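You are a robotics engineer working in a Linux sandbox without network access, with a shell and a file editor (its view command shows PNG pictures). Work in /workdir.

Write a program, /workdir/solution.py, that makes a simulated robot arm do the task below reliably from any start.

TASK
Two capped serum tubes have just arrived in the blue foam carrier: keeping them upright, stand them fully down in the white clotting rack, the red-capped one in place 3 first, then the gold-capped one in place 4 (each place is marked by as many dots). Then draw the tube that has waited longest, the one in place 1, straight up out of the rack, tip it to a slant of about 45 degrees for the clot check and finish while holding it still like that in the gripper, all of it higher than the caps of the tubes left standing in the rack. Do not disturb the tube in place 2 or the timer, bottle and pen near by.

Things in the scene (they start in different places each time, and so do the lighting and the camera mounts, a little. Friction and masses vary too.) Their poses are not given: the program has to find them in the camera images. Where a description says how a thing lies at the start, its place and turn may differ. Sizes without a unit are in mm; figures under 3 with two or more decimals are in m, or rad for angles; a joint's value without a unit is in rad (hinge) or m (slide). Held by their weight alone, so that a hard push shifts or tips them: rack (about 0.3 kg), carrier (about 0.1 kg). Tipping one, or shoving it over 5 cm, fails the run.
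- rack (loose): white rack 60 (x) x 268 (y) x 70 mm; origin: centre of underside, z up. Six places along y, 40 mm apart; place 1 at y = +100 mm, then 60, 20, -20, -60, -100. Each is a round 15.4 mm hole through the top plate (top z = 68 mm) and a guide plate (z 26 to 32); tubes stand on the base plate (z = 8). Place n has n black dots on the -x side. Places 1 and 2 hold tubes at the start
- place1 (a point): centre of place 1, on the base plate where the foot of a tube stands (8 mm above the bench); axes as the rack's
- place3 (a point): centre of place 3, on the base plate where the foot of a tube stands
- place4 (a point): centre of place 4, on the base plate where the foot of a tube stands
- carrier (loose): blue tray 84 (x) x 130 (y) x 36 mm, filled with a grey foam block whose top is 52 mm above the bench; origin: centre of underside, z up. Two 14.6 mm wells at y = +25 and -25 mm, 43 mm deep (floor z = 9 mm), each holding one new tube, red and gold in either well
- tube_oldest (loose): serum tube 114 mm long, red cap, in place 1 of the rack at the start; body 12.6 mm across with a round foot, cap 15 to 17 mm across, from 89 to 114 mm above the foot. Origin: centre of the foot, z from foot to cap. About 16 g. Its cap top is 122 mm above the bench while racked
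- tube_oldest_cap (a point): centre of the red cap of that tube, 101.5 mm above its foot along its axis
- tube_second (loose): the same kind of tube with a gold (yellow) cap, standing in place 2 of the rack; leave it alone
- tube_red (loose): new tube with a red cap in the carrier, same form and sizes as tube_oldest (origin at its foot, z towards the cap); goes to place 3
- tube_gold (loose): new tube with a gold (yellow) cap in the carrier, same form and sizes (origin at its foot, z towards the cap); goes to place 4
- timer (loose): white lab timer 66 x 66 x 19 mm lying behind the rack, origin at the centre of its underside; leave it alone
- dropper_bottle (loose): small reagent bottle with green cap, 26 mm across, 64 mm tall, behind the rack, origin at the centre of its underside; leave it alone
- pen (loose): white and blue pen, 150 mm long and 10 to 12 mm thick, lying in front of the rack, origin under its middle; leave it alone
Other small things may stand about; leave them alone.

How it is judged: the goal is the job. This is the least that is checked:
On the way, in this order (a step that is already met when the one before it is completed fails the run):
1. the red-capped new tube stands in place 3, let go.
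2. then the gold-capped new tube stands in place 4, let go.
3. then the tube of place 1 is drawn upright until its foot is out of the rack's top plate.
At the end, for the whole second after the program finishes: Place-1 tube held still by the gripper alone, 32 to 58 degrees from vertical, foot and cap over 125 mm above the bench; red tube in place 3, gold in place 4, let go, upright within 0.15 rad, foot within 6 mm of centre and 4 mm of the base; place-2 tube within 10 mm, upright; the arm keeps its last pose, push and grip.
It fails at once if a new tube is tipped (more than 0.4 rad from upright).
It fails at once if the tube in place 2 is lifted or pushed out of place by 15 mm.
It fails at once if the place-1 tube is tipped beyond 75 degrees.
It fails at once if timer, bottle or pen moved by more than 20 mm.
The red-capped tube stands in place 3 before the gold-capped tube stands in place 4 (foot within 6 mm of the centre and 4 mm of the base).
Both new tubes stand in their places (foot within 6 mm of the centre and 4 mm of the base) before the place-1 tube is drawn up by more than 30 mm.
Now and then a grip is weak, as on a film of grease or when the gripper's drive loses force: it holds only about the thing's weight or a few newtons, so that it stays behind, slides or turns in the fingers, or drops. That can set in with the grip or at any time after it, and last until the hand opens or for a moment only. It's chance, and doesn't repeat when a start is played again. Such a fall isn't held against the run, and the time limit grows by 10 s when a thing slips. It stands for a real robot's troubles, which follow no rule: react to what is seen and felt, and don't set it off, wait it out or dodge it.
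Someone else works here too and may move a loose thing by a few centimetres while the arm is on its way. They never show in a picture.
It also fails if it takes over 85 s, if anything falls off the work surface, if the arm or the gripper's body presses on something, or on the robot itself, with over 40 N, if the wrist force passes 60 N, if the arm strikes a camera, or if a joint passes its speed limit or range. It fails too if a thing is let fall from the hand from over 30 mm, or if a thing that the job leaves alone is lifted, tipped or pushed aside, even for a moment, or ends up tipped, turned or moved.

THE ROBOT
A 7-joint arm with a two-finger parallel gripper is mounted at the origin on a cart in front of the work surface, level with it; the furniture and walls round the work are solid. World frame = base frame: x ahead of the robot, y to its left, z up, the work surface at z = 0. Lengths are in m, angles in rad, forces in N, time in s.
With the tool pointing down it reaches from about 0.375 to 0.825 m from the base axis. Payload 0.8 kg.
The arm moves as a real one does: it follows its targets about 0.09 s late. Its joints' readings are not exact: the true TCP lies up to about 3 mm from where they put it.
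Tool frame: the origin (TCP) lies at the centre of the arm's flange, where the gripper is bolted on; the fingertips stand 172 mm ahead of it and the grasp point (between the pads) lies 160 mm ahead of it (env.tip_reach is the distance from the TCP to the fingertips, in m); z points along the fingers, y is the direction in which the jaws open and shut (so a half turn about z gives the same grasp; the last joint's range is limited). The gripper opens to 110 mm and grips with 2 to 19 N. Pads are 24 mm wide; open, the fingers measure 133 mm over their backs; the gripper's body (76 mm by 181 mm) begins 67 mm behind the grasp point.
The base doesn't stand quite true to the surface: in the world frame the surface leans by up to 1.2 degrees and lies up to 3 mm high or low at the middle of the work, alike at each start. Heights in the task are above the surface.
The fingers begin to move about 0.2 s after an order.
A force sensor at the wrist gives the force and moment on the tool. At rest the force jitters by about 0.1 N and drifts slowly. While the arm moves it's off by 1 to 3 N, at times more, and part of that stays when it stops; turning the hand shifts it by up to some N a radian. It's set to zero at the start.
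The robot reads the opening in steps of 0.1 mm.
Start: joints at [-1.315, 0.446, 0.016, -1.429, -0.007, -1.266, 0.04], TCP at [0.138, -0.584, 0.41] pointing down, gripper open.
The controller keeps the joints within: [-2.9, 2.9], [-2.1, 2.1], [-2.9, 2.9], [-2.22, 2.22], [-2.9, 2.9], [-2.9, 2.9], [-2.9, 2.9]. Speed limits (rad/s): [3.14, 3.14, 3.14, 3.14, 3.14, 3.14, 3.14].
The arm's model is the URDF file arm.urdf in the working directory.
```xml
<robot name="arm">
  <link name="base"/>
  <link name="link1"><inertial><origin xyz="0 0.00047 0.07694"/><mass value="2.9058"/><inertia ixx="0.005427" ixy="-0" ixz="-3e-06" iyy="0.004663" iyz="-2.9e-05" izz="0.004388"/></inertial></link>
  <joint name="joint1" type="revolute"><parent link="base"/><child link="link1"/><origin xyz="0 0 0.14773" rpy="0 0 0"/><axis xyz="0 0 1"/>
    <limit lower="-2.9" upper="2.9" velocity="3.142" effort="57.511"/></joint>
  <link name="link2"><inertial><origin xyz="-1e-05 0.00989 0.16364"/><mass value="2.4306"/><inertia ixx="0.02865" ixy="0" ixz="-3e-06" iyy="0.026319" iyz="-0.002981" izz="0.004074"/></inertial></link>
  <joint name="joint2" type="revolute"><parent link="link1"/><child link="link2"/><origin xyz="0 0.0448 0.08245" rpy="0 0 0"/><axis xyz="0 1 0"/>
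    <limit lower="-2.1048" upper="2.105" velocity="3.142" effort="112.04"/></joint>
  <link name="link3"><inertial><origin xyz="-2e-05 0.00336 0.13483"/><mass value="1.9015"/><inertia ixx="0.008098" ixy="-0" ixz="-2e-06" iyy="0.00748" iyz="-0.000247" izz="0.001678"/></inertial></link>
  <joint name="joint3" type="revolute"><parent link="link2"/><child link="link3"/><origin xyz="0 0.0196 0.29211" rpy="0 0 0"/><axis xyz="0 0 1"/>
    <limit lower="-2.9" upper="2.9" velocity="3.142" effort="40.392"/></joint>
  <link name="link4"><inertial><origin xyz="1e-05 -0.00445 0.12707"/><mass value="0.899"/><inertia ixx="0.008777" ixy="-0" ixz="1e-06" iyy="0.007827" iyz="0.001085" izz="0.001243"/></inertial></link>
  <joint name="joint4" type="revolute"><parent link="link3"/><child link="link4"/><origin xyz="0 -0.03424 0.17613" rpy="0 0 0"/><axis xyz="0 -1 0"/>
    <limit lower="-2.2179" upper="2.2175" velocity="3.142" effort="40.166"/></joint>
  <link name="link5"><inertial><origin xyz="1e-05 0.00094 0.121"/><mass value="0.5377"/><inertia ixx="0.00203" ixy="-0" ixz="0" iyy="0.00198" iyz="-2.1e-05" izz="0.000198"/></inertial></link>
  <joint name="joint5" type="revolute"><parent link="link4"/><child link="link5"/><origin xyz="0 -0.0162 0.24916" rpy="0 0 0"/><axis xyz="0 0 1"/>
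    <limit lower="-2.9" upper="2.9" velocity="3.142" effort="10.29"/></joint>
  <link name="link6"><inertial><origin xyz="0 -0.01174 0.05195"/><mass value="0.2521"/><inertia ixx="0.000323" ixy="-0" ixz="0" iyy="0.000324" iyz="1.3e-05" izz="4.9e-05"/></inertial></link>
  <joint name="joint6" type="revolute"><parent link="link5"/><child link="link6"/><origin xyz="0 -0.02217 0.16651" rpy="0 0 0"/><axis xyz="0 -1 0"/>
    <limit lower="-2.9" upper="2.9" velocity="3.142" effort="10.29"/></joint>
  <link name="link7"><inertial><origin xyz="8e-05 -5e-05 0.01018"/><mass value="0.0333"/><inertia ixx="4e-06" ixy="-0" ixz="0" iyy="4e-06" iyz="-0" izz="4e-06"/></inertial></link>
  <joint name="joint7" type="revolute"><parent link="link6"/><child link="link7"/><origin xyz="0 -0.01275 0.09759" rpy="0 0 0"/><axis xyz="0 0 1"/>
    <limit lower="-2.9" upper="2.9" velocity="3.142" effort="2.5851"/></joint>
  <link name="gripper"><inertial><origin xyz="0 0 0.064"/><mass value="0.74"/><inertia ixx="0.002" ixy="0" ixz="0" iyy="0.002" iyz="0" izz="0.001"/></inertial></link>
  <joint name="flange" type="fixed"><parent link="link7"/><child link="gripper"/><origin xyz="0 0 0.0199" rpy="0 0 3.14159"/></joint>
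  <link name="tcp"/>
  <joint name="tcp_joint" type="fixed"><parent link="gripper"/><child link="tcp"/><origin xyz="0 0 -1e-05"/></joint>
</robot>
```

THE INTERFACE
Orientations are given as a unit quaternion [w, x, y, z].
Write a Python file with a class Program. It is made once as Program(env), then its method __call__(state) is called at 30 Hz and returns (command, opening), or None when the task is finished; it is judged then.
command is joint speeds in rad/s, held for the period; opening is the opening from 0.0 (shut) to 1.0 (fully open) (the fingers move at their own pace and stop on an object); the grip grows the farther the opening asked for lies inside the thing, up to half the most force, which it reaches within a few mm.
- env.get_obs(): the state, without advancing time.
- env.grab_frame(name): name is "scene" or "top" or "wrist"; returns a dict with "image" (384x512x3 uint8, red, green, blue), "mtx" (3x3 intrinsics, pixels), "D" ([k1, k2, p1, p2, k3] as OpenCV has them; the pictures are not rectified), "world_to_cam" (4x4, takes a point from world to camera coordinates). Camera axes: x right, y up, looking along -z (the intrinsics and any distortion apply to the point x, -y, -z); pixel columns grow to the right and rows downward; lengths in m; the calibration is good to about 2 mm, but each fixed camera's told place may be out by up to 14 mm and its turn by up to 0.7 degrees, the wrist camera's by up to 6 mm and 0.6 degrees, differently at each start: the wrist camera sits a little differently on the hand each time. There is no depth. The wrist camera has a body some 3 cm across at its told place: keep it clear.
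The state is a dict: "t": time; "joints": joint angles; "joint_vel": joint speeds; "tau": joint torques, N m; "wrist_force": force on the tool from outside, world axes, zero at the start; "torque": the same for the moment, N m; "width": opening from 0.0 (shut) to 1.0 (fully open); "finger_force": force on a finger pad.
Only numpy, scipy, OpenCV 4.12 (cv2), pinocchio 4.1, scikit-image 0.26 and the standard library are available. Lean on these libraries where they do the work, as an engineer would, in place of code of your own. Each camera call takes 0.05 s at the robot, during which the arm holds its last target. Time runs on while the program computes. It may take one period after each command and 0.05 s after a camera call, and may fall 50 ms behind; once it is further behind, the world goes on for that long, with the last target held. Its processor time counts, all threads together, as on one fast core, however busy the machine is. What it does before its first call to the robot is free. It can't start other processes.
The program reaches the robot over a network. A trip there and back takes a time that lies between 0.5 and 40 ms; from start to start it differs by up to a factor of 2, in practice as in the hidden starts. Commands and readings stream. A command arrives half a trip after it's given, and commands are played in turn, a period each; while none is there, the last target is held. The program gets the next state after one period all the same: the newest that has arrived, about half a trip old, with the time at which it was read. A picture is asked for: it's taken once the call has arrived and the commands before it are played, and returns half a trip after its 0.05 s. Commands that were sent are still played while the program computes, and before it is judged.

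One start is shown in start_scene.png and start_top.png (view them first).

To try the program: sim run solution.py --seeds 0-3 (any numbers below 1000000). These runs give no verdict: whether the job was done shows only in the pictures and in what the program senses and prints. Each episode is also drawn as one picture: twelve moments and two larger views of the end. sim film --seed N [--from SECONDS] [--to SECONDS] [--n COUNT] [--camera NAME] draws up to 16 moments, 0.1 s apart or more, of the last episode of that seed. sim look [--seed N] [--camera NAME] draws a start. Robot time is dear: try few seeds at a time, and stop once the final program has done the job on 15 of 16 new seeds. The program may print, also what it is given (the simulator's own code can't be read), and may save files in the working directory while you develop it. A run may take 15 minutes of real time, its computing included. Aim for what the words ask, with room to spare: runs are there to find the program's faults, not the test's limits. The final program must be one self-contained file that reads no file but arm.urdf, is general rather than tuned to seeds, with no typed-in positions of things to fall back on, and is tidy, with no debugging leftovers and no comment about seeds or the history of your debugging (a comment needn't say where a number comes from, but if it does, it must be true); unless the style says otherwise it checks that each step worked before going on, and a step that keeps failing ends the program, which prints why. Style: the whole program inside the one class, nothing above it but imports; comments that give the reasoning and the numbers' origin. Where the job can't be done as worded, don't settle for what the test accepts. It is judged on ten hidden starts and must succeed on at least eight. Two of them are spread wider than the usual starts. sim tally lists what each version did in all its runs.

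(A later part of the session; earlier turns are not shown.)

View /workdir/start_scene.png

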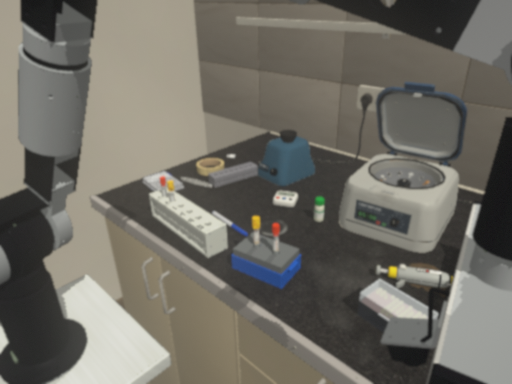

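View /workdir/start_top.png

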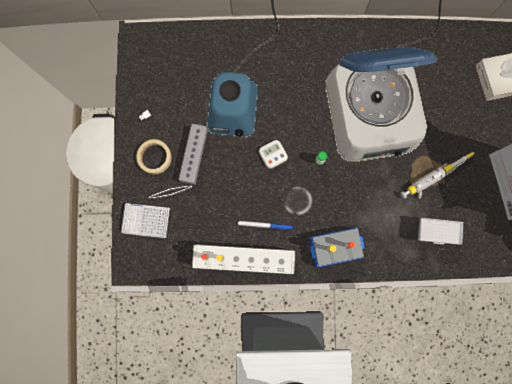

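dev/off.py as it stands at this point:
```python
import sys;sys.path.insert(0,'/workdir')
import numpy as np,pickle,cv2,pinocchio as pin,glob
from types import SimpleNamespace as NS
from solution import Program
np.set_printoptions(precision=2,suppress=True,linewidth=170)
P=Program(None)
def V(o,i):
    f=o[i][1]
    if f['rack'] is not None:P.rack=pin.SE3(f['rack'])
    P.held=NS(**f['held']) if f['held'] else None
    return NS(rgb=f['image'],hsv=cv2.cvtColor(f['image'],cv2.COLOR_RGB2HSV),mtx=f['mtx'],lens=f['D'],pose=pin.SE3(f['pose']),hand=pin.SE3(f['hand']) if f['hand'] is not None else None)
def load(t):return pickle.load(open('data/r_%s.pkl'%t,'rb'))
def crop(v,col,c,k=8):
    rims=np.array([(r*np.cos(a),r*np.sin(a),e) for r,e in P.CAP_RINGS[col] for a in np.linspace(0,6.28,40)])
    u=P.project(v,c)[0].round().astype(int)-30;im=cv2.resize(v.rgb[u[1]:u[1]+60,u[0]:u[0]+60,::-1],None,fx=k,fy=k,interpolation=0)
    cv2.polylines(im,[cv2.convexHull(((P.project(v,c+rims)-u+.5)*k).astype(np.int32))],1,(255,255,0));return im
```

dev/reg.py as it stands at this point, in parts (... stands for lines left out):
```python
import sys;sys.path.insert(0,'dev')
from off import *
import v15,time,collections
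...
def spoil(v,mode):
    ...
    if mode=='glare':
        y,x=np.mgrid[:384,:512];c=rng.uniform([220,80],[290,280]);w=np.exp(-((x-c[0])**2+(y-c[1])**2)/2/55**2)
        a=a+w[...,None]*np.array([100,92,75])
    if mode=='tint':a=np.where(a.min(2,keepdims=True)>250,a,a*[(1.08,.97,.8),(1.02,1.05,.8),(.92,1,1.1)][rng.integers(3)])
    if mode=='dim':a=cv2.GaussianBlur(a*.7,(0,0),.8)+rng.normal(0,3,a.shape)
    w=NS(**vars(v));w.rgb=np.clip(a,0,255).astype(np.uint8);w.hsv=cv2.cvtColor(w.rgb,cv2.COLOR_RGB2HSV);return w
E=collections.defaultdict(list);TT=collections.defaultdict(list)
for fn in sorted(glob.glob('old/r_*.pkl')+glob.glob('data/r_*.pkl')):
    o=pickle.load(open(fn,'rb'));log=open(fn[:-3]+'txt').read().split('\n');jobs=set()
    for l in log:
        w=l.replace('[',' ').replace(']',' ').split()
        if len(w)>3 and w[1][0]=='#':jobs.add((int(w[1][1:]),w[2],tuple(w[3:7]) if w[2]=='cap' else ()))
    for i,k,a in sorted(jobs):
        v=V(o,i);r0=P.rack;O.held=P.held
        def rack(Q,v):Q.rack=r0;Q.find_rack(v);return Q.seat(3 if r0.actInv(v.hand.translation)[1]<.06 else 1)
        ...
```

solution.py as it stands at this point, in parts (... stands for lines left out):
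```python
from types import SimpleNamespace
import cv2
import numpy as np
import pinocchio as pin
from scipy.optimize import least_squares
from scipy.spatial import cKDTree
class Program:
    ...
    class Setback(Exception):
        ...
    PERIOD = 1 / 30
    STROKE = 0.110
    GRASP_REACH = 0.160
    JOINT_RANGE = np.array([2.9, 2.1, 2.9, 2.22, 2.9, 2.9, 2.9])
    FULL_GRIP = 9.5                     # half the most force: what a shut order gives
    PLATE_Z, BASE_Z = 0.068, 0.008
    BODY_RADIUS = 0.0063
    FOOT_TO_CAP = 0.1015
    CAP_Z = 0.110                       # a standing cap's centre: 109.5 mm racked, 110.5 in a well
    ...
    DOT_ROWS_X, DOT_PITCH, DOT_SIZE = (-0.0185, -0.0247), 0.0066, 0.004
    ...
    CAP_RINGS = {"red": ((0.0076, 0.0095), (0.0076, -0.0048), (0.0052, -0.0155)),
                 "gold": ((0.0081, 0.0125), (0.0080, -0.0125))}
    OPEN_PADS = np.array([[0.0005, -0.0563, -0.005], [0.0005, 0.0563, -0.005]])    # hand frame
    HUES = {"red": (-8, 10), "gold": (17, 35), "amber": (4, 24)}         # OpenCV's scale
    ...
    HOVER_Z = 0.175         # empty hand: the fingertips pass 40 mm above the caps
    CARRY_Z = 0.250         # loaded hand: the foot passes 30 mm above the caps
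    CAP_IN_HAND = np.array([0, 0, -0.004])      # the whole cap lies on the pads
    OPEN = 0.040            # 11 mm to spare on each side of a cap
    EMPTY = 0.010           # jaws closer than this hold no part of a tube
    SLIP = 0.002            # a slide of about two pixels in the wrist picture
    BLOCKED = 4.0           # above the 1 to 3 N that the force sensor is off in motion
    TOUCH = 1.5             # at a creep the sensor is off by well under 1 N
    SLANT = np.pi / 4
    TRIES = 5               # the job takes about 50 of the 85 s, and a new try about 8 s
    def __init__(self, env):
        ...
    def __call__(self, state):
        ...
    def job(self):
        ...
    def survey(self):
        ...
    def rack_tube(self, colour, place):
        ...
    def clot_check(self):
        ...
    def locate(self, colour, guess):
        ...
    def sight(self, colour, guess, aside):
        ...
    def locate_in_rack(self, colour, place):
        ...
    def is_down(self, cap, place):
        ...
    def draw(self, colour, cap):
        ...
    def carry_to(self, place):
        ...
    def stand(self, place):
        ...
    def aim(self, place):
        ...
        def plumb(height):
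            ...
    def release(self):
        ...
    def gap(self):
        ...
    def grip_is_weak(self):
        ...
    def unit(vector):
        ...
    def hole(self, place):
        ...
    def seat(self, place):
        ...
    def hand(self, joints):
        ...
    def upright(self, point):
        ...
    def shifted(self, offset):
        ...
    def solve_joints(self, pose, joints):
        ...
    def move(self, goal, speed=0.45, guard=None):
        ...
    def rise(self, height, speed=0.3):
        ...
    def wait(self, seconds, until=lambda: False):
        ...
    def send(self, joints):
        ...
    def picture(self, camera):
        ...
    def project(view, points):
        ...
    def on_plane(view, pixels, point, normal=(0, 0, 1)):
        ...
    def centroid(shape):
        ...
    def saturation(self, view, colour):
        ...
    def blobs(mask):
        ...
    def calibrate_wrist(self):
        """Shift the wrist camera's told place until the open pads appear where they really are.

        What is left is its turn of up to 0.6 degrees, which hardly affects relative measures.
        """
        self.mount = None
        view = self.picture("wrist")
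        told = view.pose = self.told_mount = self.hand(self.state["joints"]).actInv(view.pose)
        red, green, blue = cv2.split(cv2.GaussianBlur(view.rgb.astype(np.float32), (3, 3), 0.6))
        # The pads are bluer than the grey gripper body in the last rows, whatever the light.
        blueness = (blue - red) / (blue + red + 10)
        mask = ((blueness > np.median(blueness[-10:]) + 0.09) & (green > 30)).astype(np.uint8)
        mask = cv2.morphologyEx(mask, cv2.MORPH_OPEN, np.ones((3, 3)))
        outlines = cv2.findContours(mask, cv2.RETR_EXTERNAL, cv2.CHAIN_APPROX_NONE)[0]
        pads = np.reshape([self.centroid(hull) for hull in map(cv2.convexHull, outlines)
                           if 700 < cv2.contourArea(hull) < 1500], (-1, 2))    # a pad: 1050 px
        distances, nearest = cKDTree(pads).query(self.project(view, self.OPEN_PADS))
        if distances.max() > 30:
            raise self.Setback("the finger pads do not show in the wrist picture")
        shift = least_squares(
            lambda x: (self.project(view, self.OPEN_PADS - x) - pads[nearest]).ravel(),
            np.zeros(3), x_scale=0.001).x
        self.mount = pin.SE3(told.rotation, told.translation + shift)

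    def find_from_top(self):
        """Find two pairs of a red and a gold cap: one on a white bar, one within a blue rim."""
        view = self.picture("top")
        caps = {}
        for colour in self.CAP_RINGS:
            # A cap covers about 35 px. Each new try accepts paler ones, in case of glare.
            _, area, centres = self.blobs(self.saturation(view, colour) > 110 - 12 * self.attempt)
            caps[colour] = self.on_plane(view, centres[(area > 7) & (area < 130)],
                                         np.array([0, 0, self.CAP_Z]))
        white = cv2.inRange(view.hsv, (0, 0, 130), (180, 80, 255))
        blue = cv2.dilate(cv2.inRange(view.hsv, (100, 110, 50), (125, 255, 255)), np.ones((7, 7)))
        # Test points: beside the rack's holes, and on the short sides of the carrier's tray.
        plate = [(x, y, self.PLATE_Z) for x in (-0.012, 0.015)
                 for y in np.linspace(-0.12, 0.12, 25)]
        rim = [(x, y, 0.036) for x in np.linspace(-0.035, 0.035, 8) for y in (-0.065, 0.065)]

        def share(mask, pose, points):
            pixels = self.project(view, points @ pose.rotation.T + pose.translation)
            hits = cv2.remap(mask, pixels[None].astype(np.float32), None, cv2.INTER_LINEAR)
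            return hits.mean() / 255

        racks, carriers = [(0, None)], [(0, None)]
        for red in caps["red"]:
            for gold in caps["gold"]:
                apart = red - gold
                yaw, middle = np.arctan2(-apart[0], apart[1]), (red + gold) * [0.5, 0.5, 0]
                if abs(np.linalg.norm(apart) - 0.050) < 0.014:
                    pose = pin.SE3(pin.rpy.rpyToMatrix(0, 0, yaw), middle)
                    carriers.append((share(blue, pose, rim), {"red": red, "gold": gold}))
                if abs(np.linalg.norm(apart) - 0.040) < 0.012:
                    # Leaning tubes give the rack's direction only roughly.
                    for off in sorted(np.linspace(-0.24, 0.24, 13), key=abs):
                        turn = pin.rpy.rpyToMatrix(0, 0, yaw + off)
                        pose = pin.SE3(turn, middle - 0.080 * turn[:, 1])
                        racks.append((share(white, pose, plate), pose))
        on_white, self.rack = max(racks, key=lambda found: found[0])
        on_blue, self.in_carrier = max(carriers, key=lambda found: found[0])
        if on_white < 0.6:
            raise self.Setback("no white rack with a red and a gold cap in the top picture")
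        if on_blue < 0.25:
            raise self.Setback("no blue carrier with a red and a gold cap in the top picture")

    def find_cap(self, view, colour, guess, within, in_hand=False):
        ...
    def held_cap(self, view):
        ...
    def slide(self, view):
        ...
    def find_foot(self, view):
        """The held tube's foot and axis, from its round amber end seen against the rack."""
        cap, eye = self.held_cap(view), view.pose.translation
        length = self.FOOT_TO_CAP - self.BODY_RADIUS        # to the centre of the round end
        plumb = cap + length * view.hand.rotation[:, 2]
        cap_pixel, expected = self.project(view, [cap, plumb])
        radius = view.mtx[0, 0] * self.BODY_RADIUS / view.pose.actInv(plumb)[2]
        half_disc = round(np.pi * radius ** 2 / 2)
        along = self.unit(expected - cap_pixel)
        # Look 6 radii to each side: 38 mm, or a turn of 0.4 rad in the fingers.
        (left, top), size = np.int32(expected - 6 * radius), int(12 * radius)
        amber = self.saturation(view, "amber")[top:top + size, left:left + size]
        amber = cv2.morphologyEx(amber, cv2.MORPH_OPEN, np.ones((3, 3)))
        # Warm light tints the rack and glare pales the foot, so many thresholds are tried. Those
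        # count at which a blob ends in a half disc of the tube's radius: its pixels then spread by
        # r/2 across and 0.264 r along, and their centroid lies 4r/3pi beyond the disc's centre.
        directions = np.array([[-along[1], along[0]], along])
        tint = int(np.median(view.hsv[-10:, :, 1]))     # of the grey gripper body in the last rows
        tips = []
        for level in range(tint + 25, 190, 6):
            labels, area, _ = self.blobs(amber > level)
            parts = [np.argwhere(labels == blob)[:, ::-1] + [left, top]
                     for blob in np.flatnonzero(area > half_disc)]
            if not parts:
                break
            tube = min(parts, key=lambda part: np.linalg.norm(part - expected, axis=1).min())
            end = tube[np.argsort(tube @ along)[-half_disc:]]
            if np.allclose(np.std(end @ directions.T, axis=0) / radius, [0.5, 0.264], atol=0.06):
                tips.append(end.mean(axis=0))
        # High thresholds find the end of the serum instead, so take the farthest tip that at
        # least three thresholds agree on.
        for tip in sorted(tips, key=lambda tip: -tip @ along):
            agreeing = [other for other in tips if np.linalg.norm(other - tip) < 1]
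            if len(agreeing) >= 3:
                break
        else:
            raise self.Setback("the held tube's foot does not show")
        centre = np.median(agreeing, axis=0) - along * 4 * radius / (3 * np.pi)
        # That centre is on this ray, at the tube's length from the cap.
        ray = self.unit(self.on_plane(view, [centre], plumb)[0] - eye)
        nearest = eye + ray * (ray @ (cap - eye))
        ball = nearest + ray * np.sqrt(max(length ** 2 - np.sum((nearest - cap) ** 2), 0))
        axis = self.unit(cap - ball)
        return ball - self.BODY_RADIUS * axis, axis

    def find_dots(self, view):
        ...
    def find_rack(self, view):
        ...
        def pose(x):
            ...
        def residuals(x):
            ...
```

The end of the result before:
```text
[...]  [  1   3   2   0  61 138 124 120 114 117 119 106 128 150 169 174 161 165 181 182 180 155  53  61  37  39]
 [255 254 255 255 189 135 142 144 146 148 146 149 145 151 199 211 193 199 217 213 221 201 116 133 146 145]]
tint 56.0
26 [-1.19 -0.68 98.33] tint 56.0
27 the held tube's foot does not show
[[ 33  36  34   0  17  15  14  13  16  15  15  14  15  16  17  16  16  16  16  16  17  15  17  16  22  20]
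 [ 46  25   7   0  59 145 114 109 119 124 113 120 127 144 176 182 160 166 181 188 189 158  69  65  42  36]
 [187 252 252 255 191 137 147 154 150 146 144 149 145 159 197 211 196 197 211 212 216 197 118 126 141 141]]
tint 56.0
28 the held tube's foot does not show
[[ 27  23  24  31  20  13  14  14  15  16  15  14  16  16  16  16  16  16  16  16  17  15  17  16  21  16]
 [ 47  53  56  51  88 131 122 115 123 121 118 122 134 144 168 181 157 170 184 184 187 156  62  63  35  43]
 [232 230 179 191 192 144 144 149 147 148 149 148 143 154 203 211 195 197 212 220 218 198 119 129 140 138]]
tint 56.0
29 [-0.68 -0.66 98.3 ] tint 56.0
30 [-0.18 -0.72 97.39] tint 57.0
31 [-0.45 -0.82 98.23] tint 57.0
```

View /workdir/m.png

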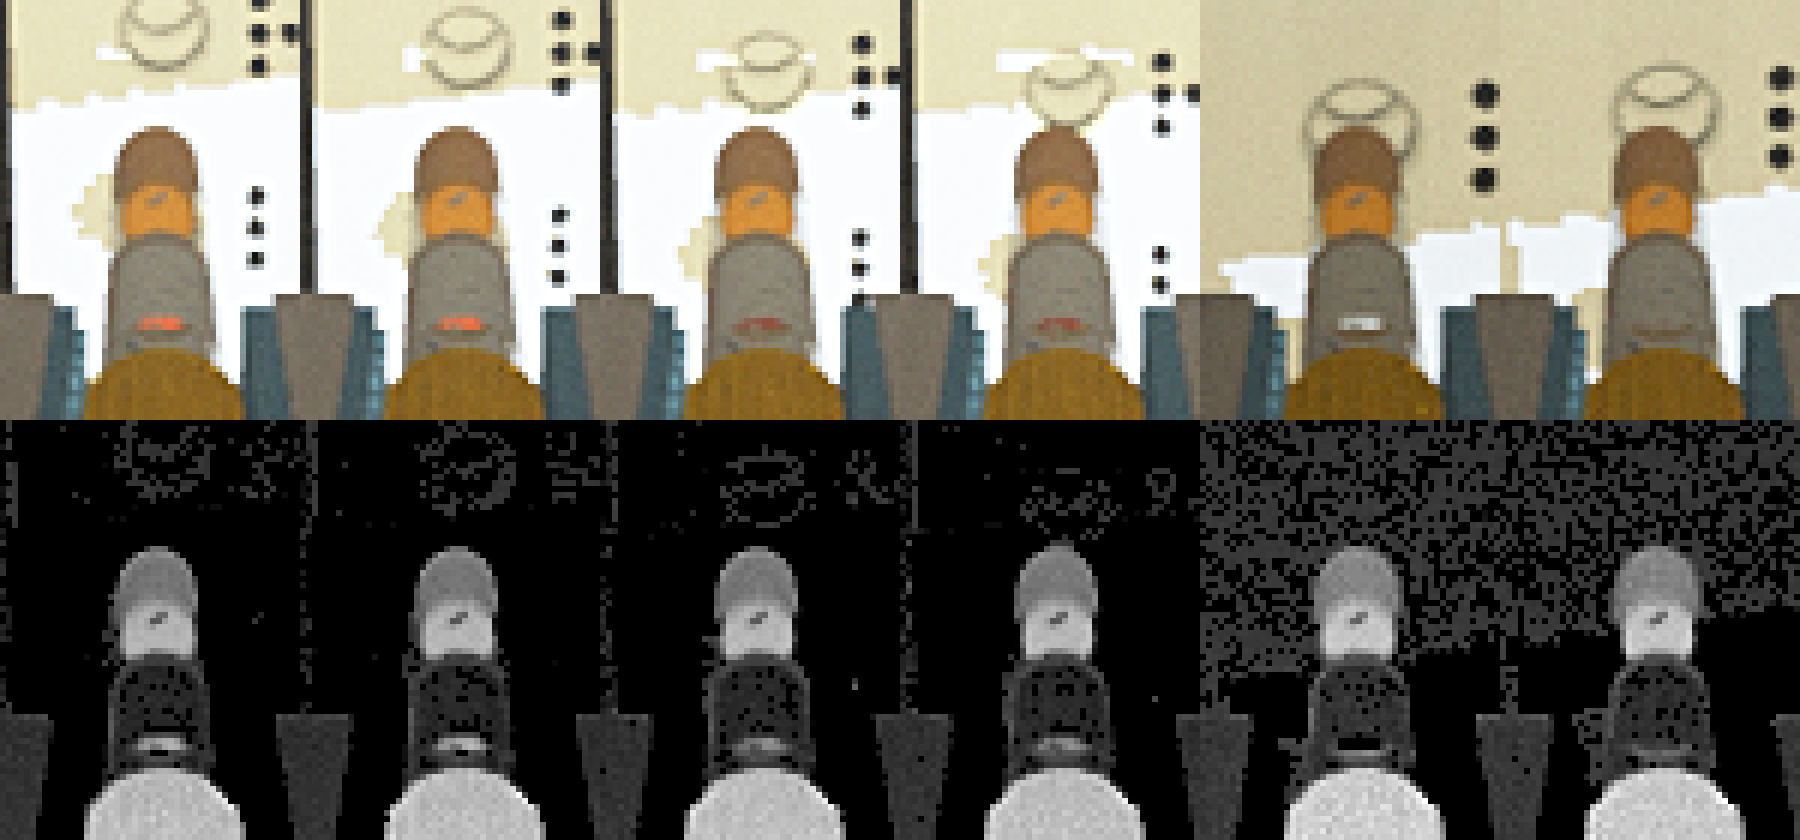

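```bash
cd /workdir; python3 - <<'E'
import sys;sys.path.insert(0,'dev')
from off import *
S=[];ac=np.allclose
def spy(a,b,atol):cur.append(a);return ac(a,b,atol=.13)
np.allclose=spy
for fn in glob.glob('old/r_*.pkl')+glob.glob('data/r_*.pkl'):
    o=pickle.load(open(fn,'rb'))
    for i in range(8,len(o)):
        v=V(o,i)
        if P.held and v.hand.translation[2]>.168 and v.hand.rotation[2,2]<-.9:
            cur=[]
            try:P.find_foot(v);S.append(cur[2])
            except Exception as e:print(fn,i,e)
print(len(S));print(np.percentile(S,[0,2,50,98,100],axis=0))
E
sed -i 's/\[0.5, 0.264\], atol=0.06):/[0.5, 0.264], atol=0.13):/; s|^            if np.allclose(np.std(end|            # A bright background shaves the outline, hence the wide tolerance.\n&|' solution.py
OMP_NUM_THREADS=1 python3 dev/reg.py | grep foot
```

```text
147
[[0.43 0.25]
 [0.43 0.26]
 [0.48 0.28]
 [0.51 0.3 ]
 [0.64 0.31]]
data/r_604323.pkl 22 foot glare () nan
old/r_314168.pkl 22 foot none () 5.5
old/r_314168.pkl 22 foot glare () 5.5
old/r_314168.pkl 22 foot tint () 2.2
old/r_314168.pkl 22 foot dim () 5.5
old/r_314168.pkl 23 foot none () 2.7
old/r_314168.pkl 23 foot glare () 2.6
old/r_314168.pkl 23 foot tint () 5.4
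old/r_314168.pkl 23 foot dim () 2.5
old/r_65716.pkl 9 foot glare () 36.0
old/r_65716.pkl 10 foot glare () 34.9
old/r_65716.pkl 11 foot glare () 34.8
old/r_65716.pkl 12 foot glare () 34.8
old/r_65716.pkl 25 foot glare () nan
old/r_65716.pkl 26 foot glare () nan
old/r_65716.pkl 28 foot glare () nan
('foot', 'dim') 124 fail 0 >2mm 2 [0.31 0.84 5.47]
('foot', 'glare') 124 fail 4 >2mm 6 [ 0.25  1.28 36.03]
('foot', 'none') 124 fail 0 >2mm 2 [0.25 0.5  5.5 ]
('foot', 'tint') 124 fail 0 >2mm 2 [0.26 0.47 5.36]
{'cap': array([3.89, 9.16]), 'held': array([3.99, 7.34]), 'rack': array([ 9.59, 14.71]), 'foot': array([ 8.22, 12.59])}
Traceback (most recent call last):
  File "/workdir/dev/reg.py", line 36, in <module>
    o=load(832378)
  File "/workdir/dev/off.py", line 12, in load
    def load(t):return pickle.load(open('data/r_%s.pkl'%t,'rb'))
                                   ~~~~^^^^^^^^^^^^^^^^^^^^^^^^
FileNotFoundError: [Errno 2] No such file or directory: 'data/r_832378.pkl'
```

```bash
cd /workdir; python3 - <<'E'
s=open('solution.py').read()
i=s.index("            # A bright background shaves");j=s.index("                tips.append(end.mean")
s=s[:i]+'''            across, lengthwise = np.std(end @ directions.T, axis=0) / radius
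            # A bright background shaves the outline, so there is more room on the narrow side.
            if 0.38 < across < 0.56 and 0.21 < lengthwise < 0.35:
'''+s[j:]
open('solution.py','w').write(s)
E
cp old/r_832378.pkl /tmp/; sed -i '/^o=load(832378)/,$d' dev/reg.py; OMP_NUM_THREADS=1 python3 dev/reg.py | grep foot
```

```text
data/r_604323.pkl 9 foot glare () 7.5
data/r_604323.pkl 22 foot glare () nan
data/r_604323.pkl 22 foot tint () nan
data/r_604323.pkl 22 foot dim () 7.3
data/r_604323.pkl 27 foot glare () nan
old/r_264954.pkl 8 foot none () nan
old/r_264954.pkl 8 foot glare () nan
old/r_264954.pkl 8 foot tint () nan
old/r_314168.pkl 22 foot none () 5.5
old/r_314168.pkl 22 foot glare () 5.5
old/r_314168.pkl 22 foot tint () 2.2
old/r_314168.pkl 22 foot dim () 5.5
old/r_314168.pkl 23 foot none () 2.7
old/r_314168.pkl 23 foot glare () 2.6
old/r_314168.pkl 23 foot tint () 5.4
old/r_314168.pkl 23 foot dim () 2.5
old/r_65716.pkl 9 foot glare () nan
old/r_65716.pkl 10 foot glare () nan
old/r_65716.pkl 11 foot glare () nan
old/r_65716.pkl 12 foot glare () nan
old/r_65716.pkl 25 foot glare () nan
old/r_65716.pkl 26 foot glare () nan
old/r_65716.pkl 28 foot glare () nan
('foot', 'dim') 124 fail 0 >2mm 3 [0.31 1.01 7.25]
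('foot', 'glare') 124 fail 10 >2mm 3 [0.24 0.65 7.5 ]
('foot', 'none') 124 fail 1 >2mm 2 [0.24 0.5  5.5 ]
('foot', 'tint') 124 fail 2 >2mm 2 [0.26 0.47 5.36]
{'cap': array([ 3.86, 10.34]), 'held': array([3.93, 8.38]), 'rack': array([ 9.43, 15.53]), 'foot': array([ 7.73, 11.84])}
```

```bash
cd /workdir; python3 - <<'E'
import sys;sys.path.insert(0,'dev')
from off import *
o=load(604323);sd=np.std
def spy(a,axis):r=sd(a,axis=axis);cur.append(r/7.05);return r
np.std=spy
for i in (9,22,23,25,27,28):
  for blur in (0,.8):
    v=V(o,i);cur=[]
    if blur:v.rgb=cv2.GaussianBlur(v.rgb,(0,0),blur);v.hsv=cv2.cvtColor(v.rgb,cv2.COLOR_RGB2HSV)
    try:r=v.hand.actInv(P.find_foot(v)[0])*1e3
    except Exception as e:r=e
    print(i,blur,r,*np.array(cur[:7]).T)
E
```

```text
9 0 [-1.04 -1.18 97.83] [0.48 0.47 0.47 0.47 0.47 0.48 0.49] [0.3  0.31 0.31 0.3  0.31 0.33 0.32]
9 0.8 [-1.28 -1.12 97.45] [0.46 0.46 0.45 0.43 0.44 0.44 0.44] [0.32 0.32 0.32 0.33 0.33 0.33 0.37]
22 0 [-0.94 -0.72 98.38] [0.48 0.46 0.45 0.44 0.43 0.43 0.45] [0.31 0.32 0.32 0.32 0.34 0.36 0.34]
22 0.8 [-1.73 -0.78 98.34] [0.45 0.44 0.43 0.42 0.41 0.37 0.42] [0.32 0.33 0.33 0.34 0.36 0.4  0.34]
23 0 [-0.95 -0.64 98.4 ] [0.47 0.46 0.45 0.45 0.41 0.37 0.45] [0.31 0.32 0.32 0.32 0.34 0.49 0.35]
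23 0.8 [-1.74 -0.75 98.37] [0.45 0.44 0.43 0.43 0.41 0.38 0.44] [0.32 0.33 0.33 0.33 0.35 0.39 0.33]
25 0 [-0.94 -0.72 98.37] [0.47 0.46 0.45 0.44 0.42 0.36 0.46] [0.32 0.32 0.32 0.32 0.35 0.49 0.34]
25 0.8 [-1.64 -0.78 98.18] [0.46 0.44 0.43 0.42 0.41 0.38 0.44] [0.32 0.33 0.33 0.35 0.36 0.37 0.33]
27 0 [-0.92 -0.69 98.32] [0.48 0.46 0.45 0.45 0.47 0.42 0.43] [0.31 0.32 0.32 0.32 0.31 0.39 0.37]
27 0.8 [-1.65 -0.78 98.19] [0.46 0.45 0.43 0.43 0.41 0.41 0.4 ] [0.32 0.32 0.33 0.33 0.35 0.35 0.36]
28 0 [-0.76 -0.69 98.32] [0.47 0.46 0.46 0.45 0.42 0.39 0.39] [0.32 0.32 0.32 0.32 0.35 0.36 0.41]
28 0.8 [-1.23 -0.74 98.11] [0.43 0.44 0.43 0.43 0.41 0.41 0.37] [0.33 0.33 0.34 0.33 0.35 0.36 0.41]
```

```bash
cd /workdir; sed -i 's/0.21 < lengthwise < 0.35/0.21 < lengthwise < 0.42/' solution.py; grep -n "lengthwise <" solution.py; OMP_NUM_THREADS=1 python3 dev/reg.py | grep -E "'foot',|604323"; sim run solution.py --seeds 4000-4007 | grep -v -E "drawn|printed"; sim tally | tail -1
```

```text
576:            if 0.38 < across < 0.56 and 0.21 < lengthwise < 0.42:
data/r_604323.pkl 22 foot glare () nan
data/r_604323.pkl 22 foot tint () nan
('foot', 'dim') 124 fail 0 >2mm 2 [0.31 0.84 5.47]
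('foot', 'glare') 124 fail 9 >2mm 2 [0.24 0.57 5.54]
('foot', 'none') 124 fail 1 >2mm 2 [0.25 0.5  5.5 ]
('foot', 'tint') 124 fail 2 >2mm 2 [0.26 0.47 5.36]
seed 4000: ran (48.23 s)
  peaks (forces smoothed over 0.04 s; joint_speed as a share of its limit): {'wrist_N': 6.89, 'joint_speed': 0.31}
    Done: both new tubes are racked and the oldest is held at a slant.
seed 4001: ran (47.18 s)
  peaks (forces smoothed over 0.04 s; joint_speed as a share of its limit): {'wrist_N': 8.19, 'joint_speed': 0.37}
    Done: both new tubes are racked and the oldest is held at a slant.
seed 4002: ran (48.17 s)
  peaks (forces smoothed over 0.04 s; joint_speed as a share of its limit): {'wrist_N': 3.55, 'joint_speed': 0.36}
    Done: both new tubes are racked and the oldest is held at a slant.
seed 4003: ran (2.99 s)
  peaks (forces smoothed over 0.04 s; joint_speed as a share of its limit): {'wrist_N': 0.07, 'joint_speed': 0.0}
    0.1 s, finding the rack and the carrier: the finger pads do not show in the wrist picture
    0.5 s, finding the rack and the carrier: the finger pads do not show in the wrist picture
    0.8 s, finding the rack and the carrier: the finger pads do not show in the wrist picture
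    1.2 s, finding the rack and the carrier: the finger pads do not show in the wrist picture
    1.6 s, finding the rack and the carrier: the finger pads do not show in the wrist picture
    Stopped: finding the rack and the carrier failed 5 times, for the reasons above.
seed 4004: ran (55.89 s)
  peaks (forces smoothed over 0.04 s; joint_speed as a share of its limit): {'wrist_N': 5.82, 'joint_speed': 0.37}
    43.9 s, the clot check: the grip was weak, so the tube was set down again
    Done: both new tubes are racked and the oldest is held at a slant.
seed 4005: ran (47.21 s)
  peaks (forces smoothed over 0.04 s; joint_speed as a share of its limit): {'wrist_N': 5.21, 'joint_speed': 0.41}
    Done: both new tubes are racked and the oldest is held at a slant.
seed 4006: ran (48.24 s)
  peaks (forces smoothed over 0.04 s; joint_speed as a share of its limit): {'wrist_N': 8.01, 'joint_speed': 0.35}
    Done: both new tubes are racked and the oldest is held at a slant.
seed 4007: ran (48.12 s)
  peaks (forces smoothed over 0.04 s; joint_speed as a share of its limit): {'wrist_N': 6.82, 'joint_speed': 0.34}
    Done: both new tubes are racked and the oldest is held at a slant.
8 run
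version 19, solution.py as it stands: 8 runs, on seeds 4000-4007; peak wrist force 8 N, highest fall 0 mm, largest shift of a thing to be left alone 2 mm
```

```bash
cd /workdir; p=$(sim look --seed 4003 --camera wrist | awk '{print $2}'); mv $p looks/w4003.png; python3 - <<'E'
import cv2,numpy as np
a=cv2.imread('looks/w4003.png');b,g,r=cv2.split(cv2.GaussianBlur(a.astype(np.float32),(3,3),0.6))
ch=(b-r)/(b+r+10);ref=np.median(ch[-10:]);print(ref);k=((ch-ref>.09)&(g>30)).astype(np.uint8)*255
cv2.imwrite('m.png',np.hstack([a,np.dstack([np.clip(128+(ch-ref)*400,0,255).astype(np.uint8)]*3),np.dstack([k]*3)]))
E
for s in $(seq 300 419); do p=$(sim look --seed $s --camera wrist | awk '{print $2}'); mv $p looks/w$s.png; done
```

View /workdir/m.png

```text
-0.11056266
```

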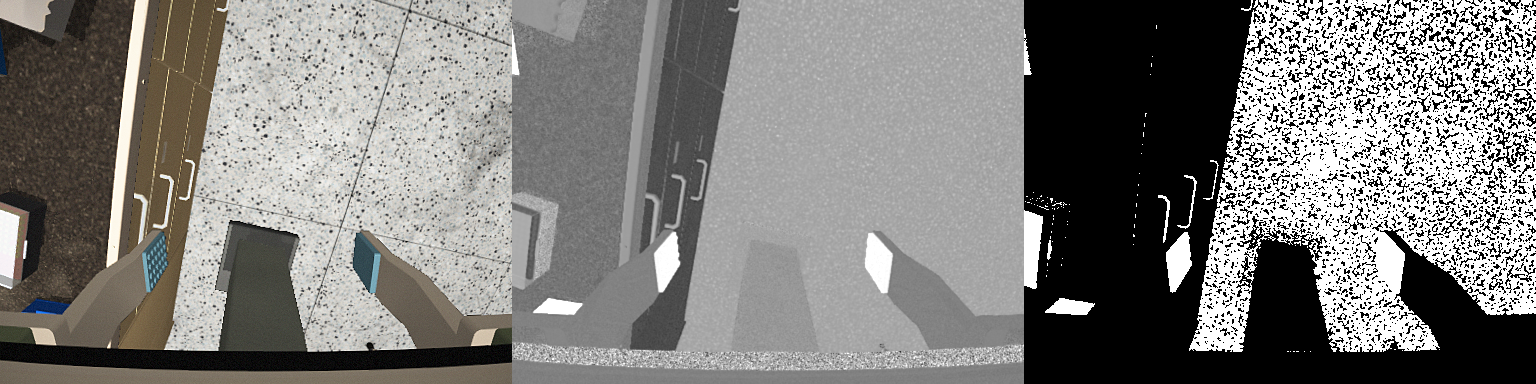

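```bash
cd /workdir; cp solution.py dev/v19.py; python3 - <<'E'
s=open('solution.py').read()
i=s.index("        red, green, blue = cv2.split(");j=s.index("    def find_from_top")
s=s[:i]+'''        pads = np.array([self.find_pad(view, near) for near in self.project(view, self.OPEN_PADS)])
        shift = least_squares(lambda x: (self.project(view, self.OPEN_PADS - x) - pads).ravel(),
                              np.zeros(3), x_scale=0.001).x
        self.mount = pin.SE3(told.rotation, told.translation + shift)

    def find_pad(self, view, near):
        """The centre of the blue finger pad near a pixel."""
        left, top = np.int32(near) - 55
        patch = view.rgb[top:top + 110, left:left + 110].astype(np.float32)
        red, _, blue = cv2.split(cv2.GaussianBlur(patch, (3, 3), 0.6))
        blueness = (blue - red) / (blue + red + 10)
        # A pad, about 1050 px, is the bluest 9 % of the patch. The threshold lies between it and
        # its surroundings, and a little higher at each new try.
        ground, pad = np.percentile(blueness, [80, 95])
        mask = np.uint8(blueness > ground + (0.3 + 0.1 * self.attempt) * (pad - ground))
        mask = cv2.morphologyEx(mask, cv2.MORPH_OPEN, np.ones((3, 3)))
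        for outline in cv2.findContours(mask, cv2.RETR_EXTERNAL, cv2.CHAIN_APPROX_NONE)[0]:
            hull = cv2.convexHull(outline)
            if 700 < cv2.contourArea(hull) < 1500:
                return self.centroid(hull) + [left, top]
        raise self.Setback("a finger pad does not show in the wrist picture")

'''+s[j:]
open('solution.py','w').write(s)
E
for s in $(seq 300 379); do p=$(sim look --seed $s --camera top | awk '{print $2}'); mv $p looks/t$s.png; done
python3 - <<'E'
import sys;sys.path.insert(0,'dev')
from off import *
import v19
O=v19.Program(None);o=load(604323);v=V(o,0);p0=v.pose;D=[];A=[];ca=P.centroid
def spy(h):A.append(cv2.contourArea(h));return ca(h)
P.centroid=spy
for fn in sorted(glob.glob('looks/w*')):
    v.rgb=cv2.imread(fn)[...,::-1];r=[]
    for Q in (P,O):
        v.pose=p0;Q.state=o[0][2];Q.picture=lambda c:v
        try:Q.calibrate_wrist();r.append((Q.mount.translation-Q.told_mount.translation)*1e3)
        except Exception as e:print(fn,'new' if Q is P else 'old',e);r.append(np.full(3,np.nan))
    D.append(r)
    if not np.abs(r[0]-r[1]).max()<.7:print(fn,r,A[-2:])
D=np.array(D);print(len(D),D[:,0].mean(0),D[:,0].min(0),D[:,0].max(0),np.nanmedian(D[:,0]-D[:,1],0),np.percentile(A,[0,50,100]))
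v=V(o,1);n=0
for fn in sorted(glob.glob('looks/t*')):
    v.rgb=cv2.imread(fn)[...,::-1].copy();v.hsv=cv2.cvtColor(v.rgb,cv2.COLOR_RGB2HSV)
    try:P.find_from_top();n+=abs(pin.rpy.matrixToRpy(P.rack.rotation)[2])<.6 and P.in_carrier['red'][1]<0
    except Exception as e:print(fn,e)
print(n,len(glob.glob('looks/t*')))
E
```

```text
looks/w302.png old the finger pads do not show in the wrist picture
looks/w302.png [array([6.67, 0.49, 0.66]), array([nan, nan, nan])] [961.5, 1025.0]
looks/w4003.png old the finger pads do not show in the wrist picture
looks/w4003.png [array([ 3.95, -1.84,  1.67]), array([nan, nan, nan])] [964.0, 1091.0]
193 [1.04 0.63 0.87] [-4.11 -5.2  -4.98] [7.1  6.89 6.24] [-0. -0.  0.] [ 892.5 1041.  1197. ]
168 168
```

```bash
cd /workdir; awk 'length>100' solution.py; sim run solution.py --seeds 5000-5007 | grep -v -E "drawn|printed"; sim tally | tail -1
```

```text
seed 5000: ran (48.11 s)
  peaks (forces smoothed over 0.04 s; joint_speed as a share of its limit): {'wrist_N': 7.48, 'joint_speed': 0.36}
    Done: both new tubes are racked and the oldest is held at a slant.
seed 5001: ran (56.58 s)
  peaks (forces smoothed over 0.04 s; joint_speed as a share of its limit): {'wrist_N': 7.01, 'joint_speed': 0.33}
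    27.6 s, racking the gold tube: the grip was weak, so the tube was set down again
    Done: both new tubes are racked and the oldest is held at a slant.
seed 5002: ran (64.62 s)
  peaks (forces smoothed over 0.04 s; joint_speed as a share of its limit): {'wrist_N': 6.26, 'joint_speed': 0.37}
    44.4 s, the clot check: the grip was weak, so the tube was set down again
    52.9 s, the clot check: the grip was weak, so the tube was set down again
    Done: both new tubes are racked and the oldest is held at a slant.
seed 5003: ran (48.8 s)
  peaks (forces smoothed over 0.04 s; joint_speed as a share of its limit): {'wrist_N': 4.15, 'joint_speed': 0.37}
    Done: both new tubes are racked and the oldest is held at a slant.
seed 5004: ran (48.27 s)
  peaks (forces smoothed over 0.04 s; joint_speed as a share of its limit): {'wrist_N': 6.89, 'joint_speed': 0.33}
    Done: both new tubes are racked and the oldest is held at a slant.
seed 5005: ran (65.48 s)
  peaks (forces smoothed over 0.04 s; joint_speed as a share of its limit): {'wrist_N': 5.73, 'joint_speed': 0.43}
    9.8 s, racking the red tube: the grip was weak, so the tube was set down again
    53.8 s, the clot check: the grip was weak, so the tube was set down again
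    Done: both new tubes are racked and the oldest is held at a slant.
seed 5006: ran (59.96 s)
  peaks (forces smoothed over 0.04 s; joint_speed as a share of its limit): {'wrist_N': 5.6, 'joint_speed': 0.37}
    44.7 s, the clot check: the grip was weak, so the tube was set down again
    48.4 s, the clot check: the red cap in view is not over place 1
    Done: both new tubes are racked and the oldest is held at a slant.
seed 5007: ran (46.73 s)
  peaks (forces smoothed over 0.04 s; joint_speed as a share of its limit): {'wrist_N': 5.1, 'joint_speed': 0.32}
    Done: both new tubes are racked and the oldest is held at a slant.
8 run
version 20, solution.py as it stands: 8 runs, on seeds 5000-5007; peak wrist force 8 N, highest fall 0 mm, largest shift of a thing to be left alone 5 mm
```

```bash
cd /workdir; p=$(sim film --seed 5006 --from 41.5 --to 52 --n 12 --camera wrist | awk '{print $2}'); cp $p m.png
```

View /workdir/m.png

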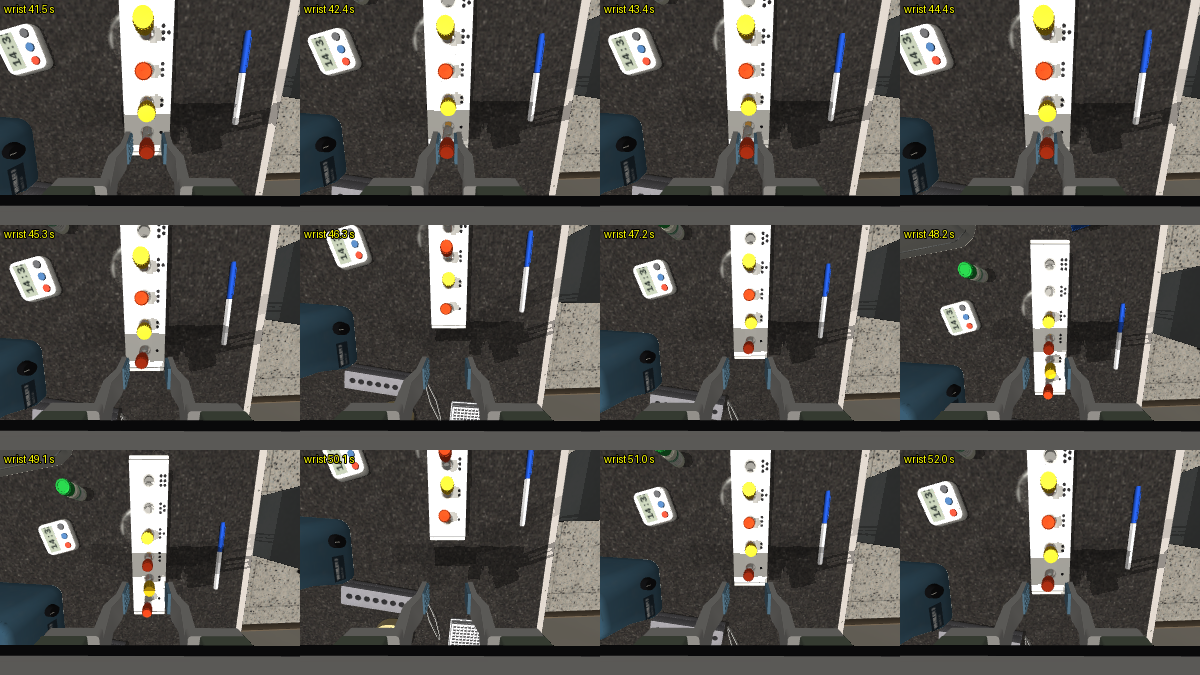

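```bash
cd /workdir; sim run solution.py --seeds 5008-5015 | grep -v -E "drawn|printed"; sim tally | tail -9; python3 - <<'E'
import cv2,glob,numpy as np
im=[cv2.resize(cv2.imread(glob.glob('pics/film_*_%d.png'%s)[0])[675:],(720,270),interpolation=cv2.INTER_AREA) for s in range(5000,5016)];im+=[im[0]*0]*2
cv2.imwrite('m.png',np.vstack([np.hstack(im[i:i+3]) for i in range(0,18,3)]))
E
grep -n -i -E "seed|pickle|debug|open\(" solution.py; grep -n -E "^[a-zA-Z#\"]" solution.py
```

View /workdir/m.png

```text
seed 5008: ran (48.17 s)
  peaks (forces smoothed over 0.04 s; joint_speed as a share of its limit): {'wrist_N': 1.62, 'joint_speed': 0.33}
    Done: both new tubes are racked and the oldest is held at a slant.
seed 5009: ran (48.39 s)
  peaks (forces smoothed over 0.04 s; joint_speed as a share of its limit): {'wrist_N': 4.61, 'joint_speed': 0.37}
    Done: both new tubes are racked and the oldest is held at a slant.
seed 5010: ran (48.23 s)
  peaks (forces smoothed over 0.04 s; joint_speed as a share of its limit): {'wrist_N': 5.17, 'joint_speed': 0.37}
    Done: both new tubes are racked and the oldest is held at a slant.
seed 5011: ran (47.99 s)
  peaks (forces smoothed over 0.04 s; joint_speed as a share of its limit): {'wrist_N': 5.92, 'joint_speed': 0.35}
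    Done: both new tubes are racked and the oldest is held at a slant.
seed 5012: ran (46.48 s)
  peaks (forces smoothed over 0.04 s; joint_speed as a share of its limit): {'wrist_N': 5.16, 'joint_speed': 0.35}
    Done: both new tubes are racked and the oldest is held at a slant.
seed 5013: ran (48.33 s)
  peaks (forces smoothed over 0.04 s; joint_speed as a share of its limit): {'wrist_N': 6.27, 'joint_speed': 0.38}
    Done: both new tubes are racked and the oldest is held at a slant.
seed 5014: ran (48.3 s)
  peaks (forces smoothed over 0.04 s; joint_speed as a share of its limit): {'wrist_N': 4.71, 'joint_speed': 0.33}
    Done: both new tubes are racked and the oldest is held at a slant.
seed 5015: ran (47.59 s)
  peaks (forces smoothed over 0.04 s; joint_speed as a share of its limit): {'wrist_N': 5.78, 'joint_speed': 0.36}
    Done: both new tubes are racked and the oldest is held at a slant.
8 run
version 12, dev/inj_C.py: 1 runs, on seeds 22; peak wrist force 4 N, highest fall 13 mm, largest shift of a thing to be left alone 4 mm
version 13, solution.py: 16 runs, on seeds 1000-1015; peak wrist force 9 N, highest fall 0 mm, largest shift of a thing to be left alone 5 mm
version 14, dev/logged.py: 3 runs, on seeds 9-10,2000; peak wrist force 6 N, highest fall 0 mm, largest shift of a thing to be left alone 0 mm
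version 15, solution.py: 8 runs, on seeds 2000-2007; peak wrist force 7 N, highest fall 0 mm, largest shift of a thing to be left alone 5 mm
version 16, solution.py: 1 runs, on seeds 2000; peak wrist force 6 N, highest fall 0 mm, largest shift of a thing to be left alone 0 mm
version 17, solution.py: 8 runs, on seeds 3000-3007; peak wrist force 7 N, highest fall 0 mm, largest shift of a thing to be left alone 0 mm
version 18, dev/logged.py: 1 runs, on seeds 3007; peak wrist force 6 N, highest fall 0 mm, largest shift of a thing to be left alone 0 mm
version 19, solution.py: 8 runs, on seeds 4000-4007; peak wrist force 8 N, highest fall 0 mm, largest shift of a thing to be left alone 2 mm
version 20, solution.py as it stands: 16 runs, on seeds 5000-5015; peak wrist force 8 N, highest fall 0 mm, largest shift of a thing to be left alone 5 mm
1:from types import SimpleNamespace
3:import cv2
4:import numpy as np
5:import pinocchio as pin
6:from scipy.optimize import least_squares
7:from scipy.spatial import cKDTree
10:class Program:
```

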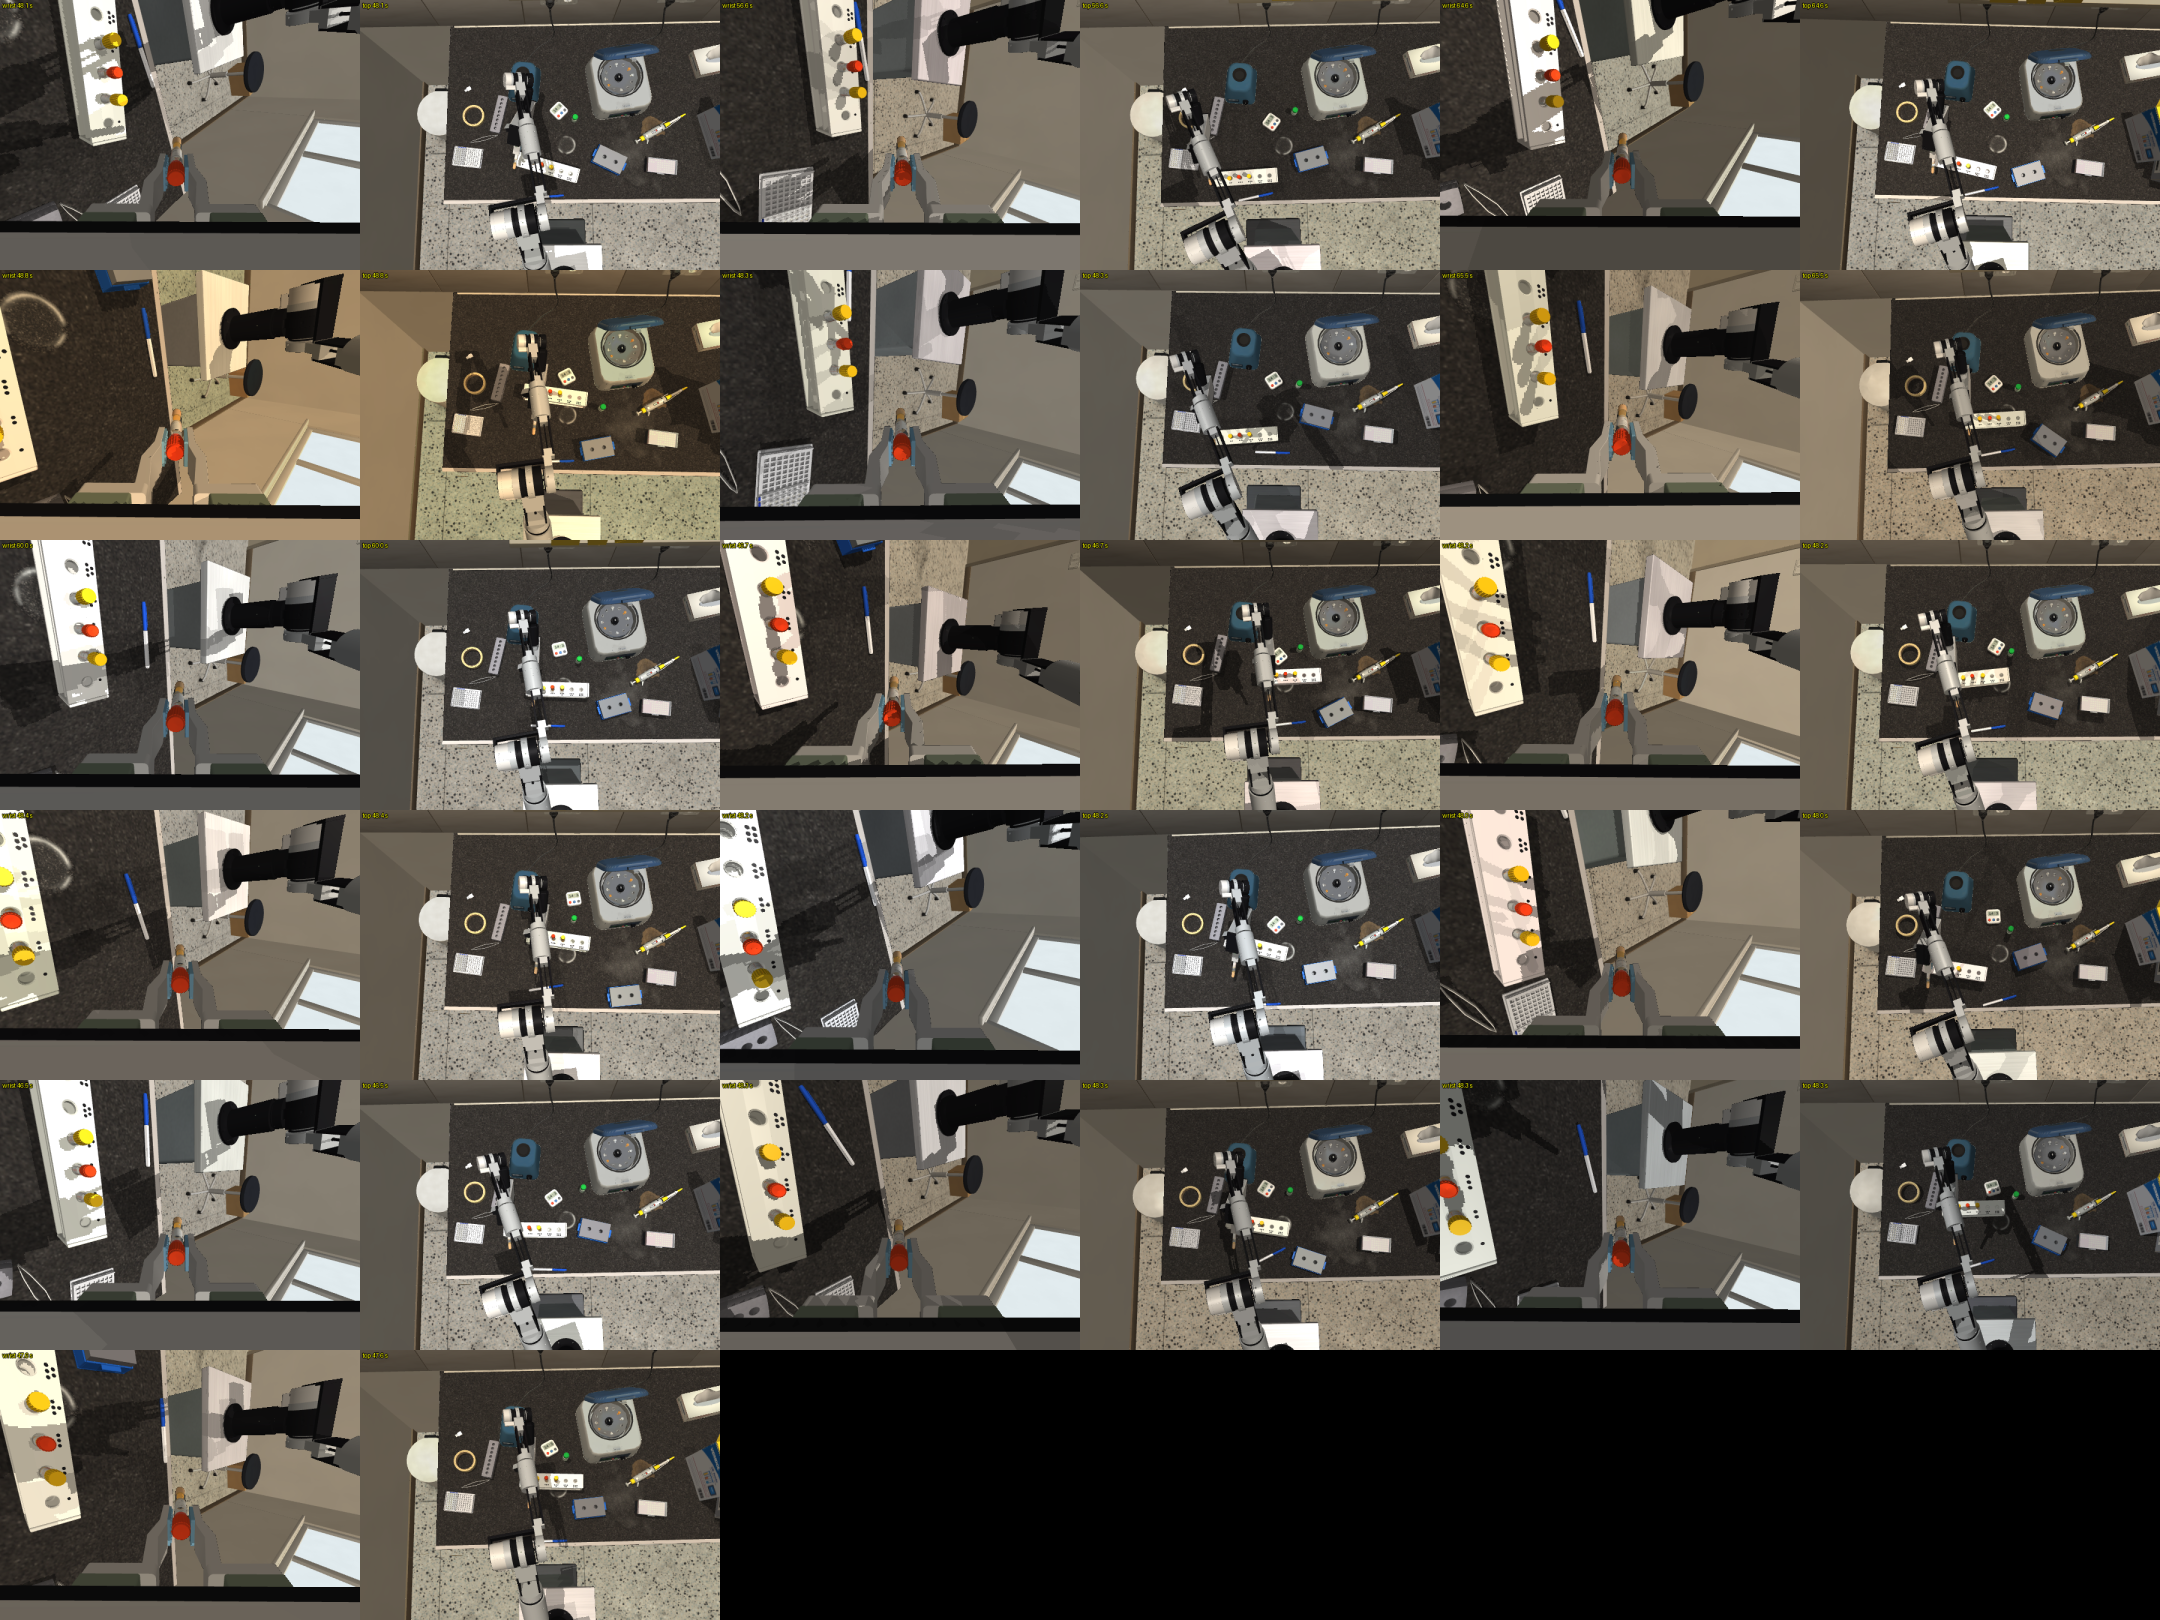

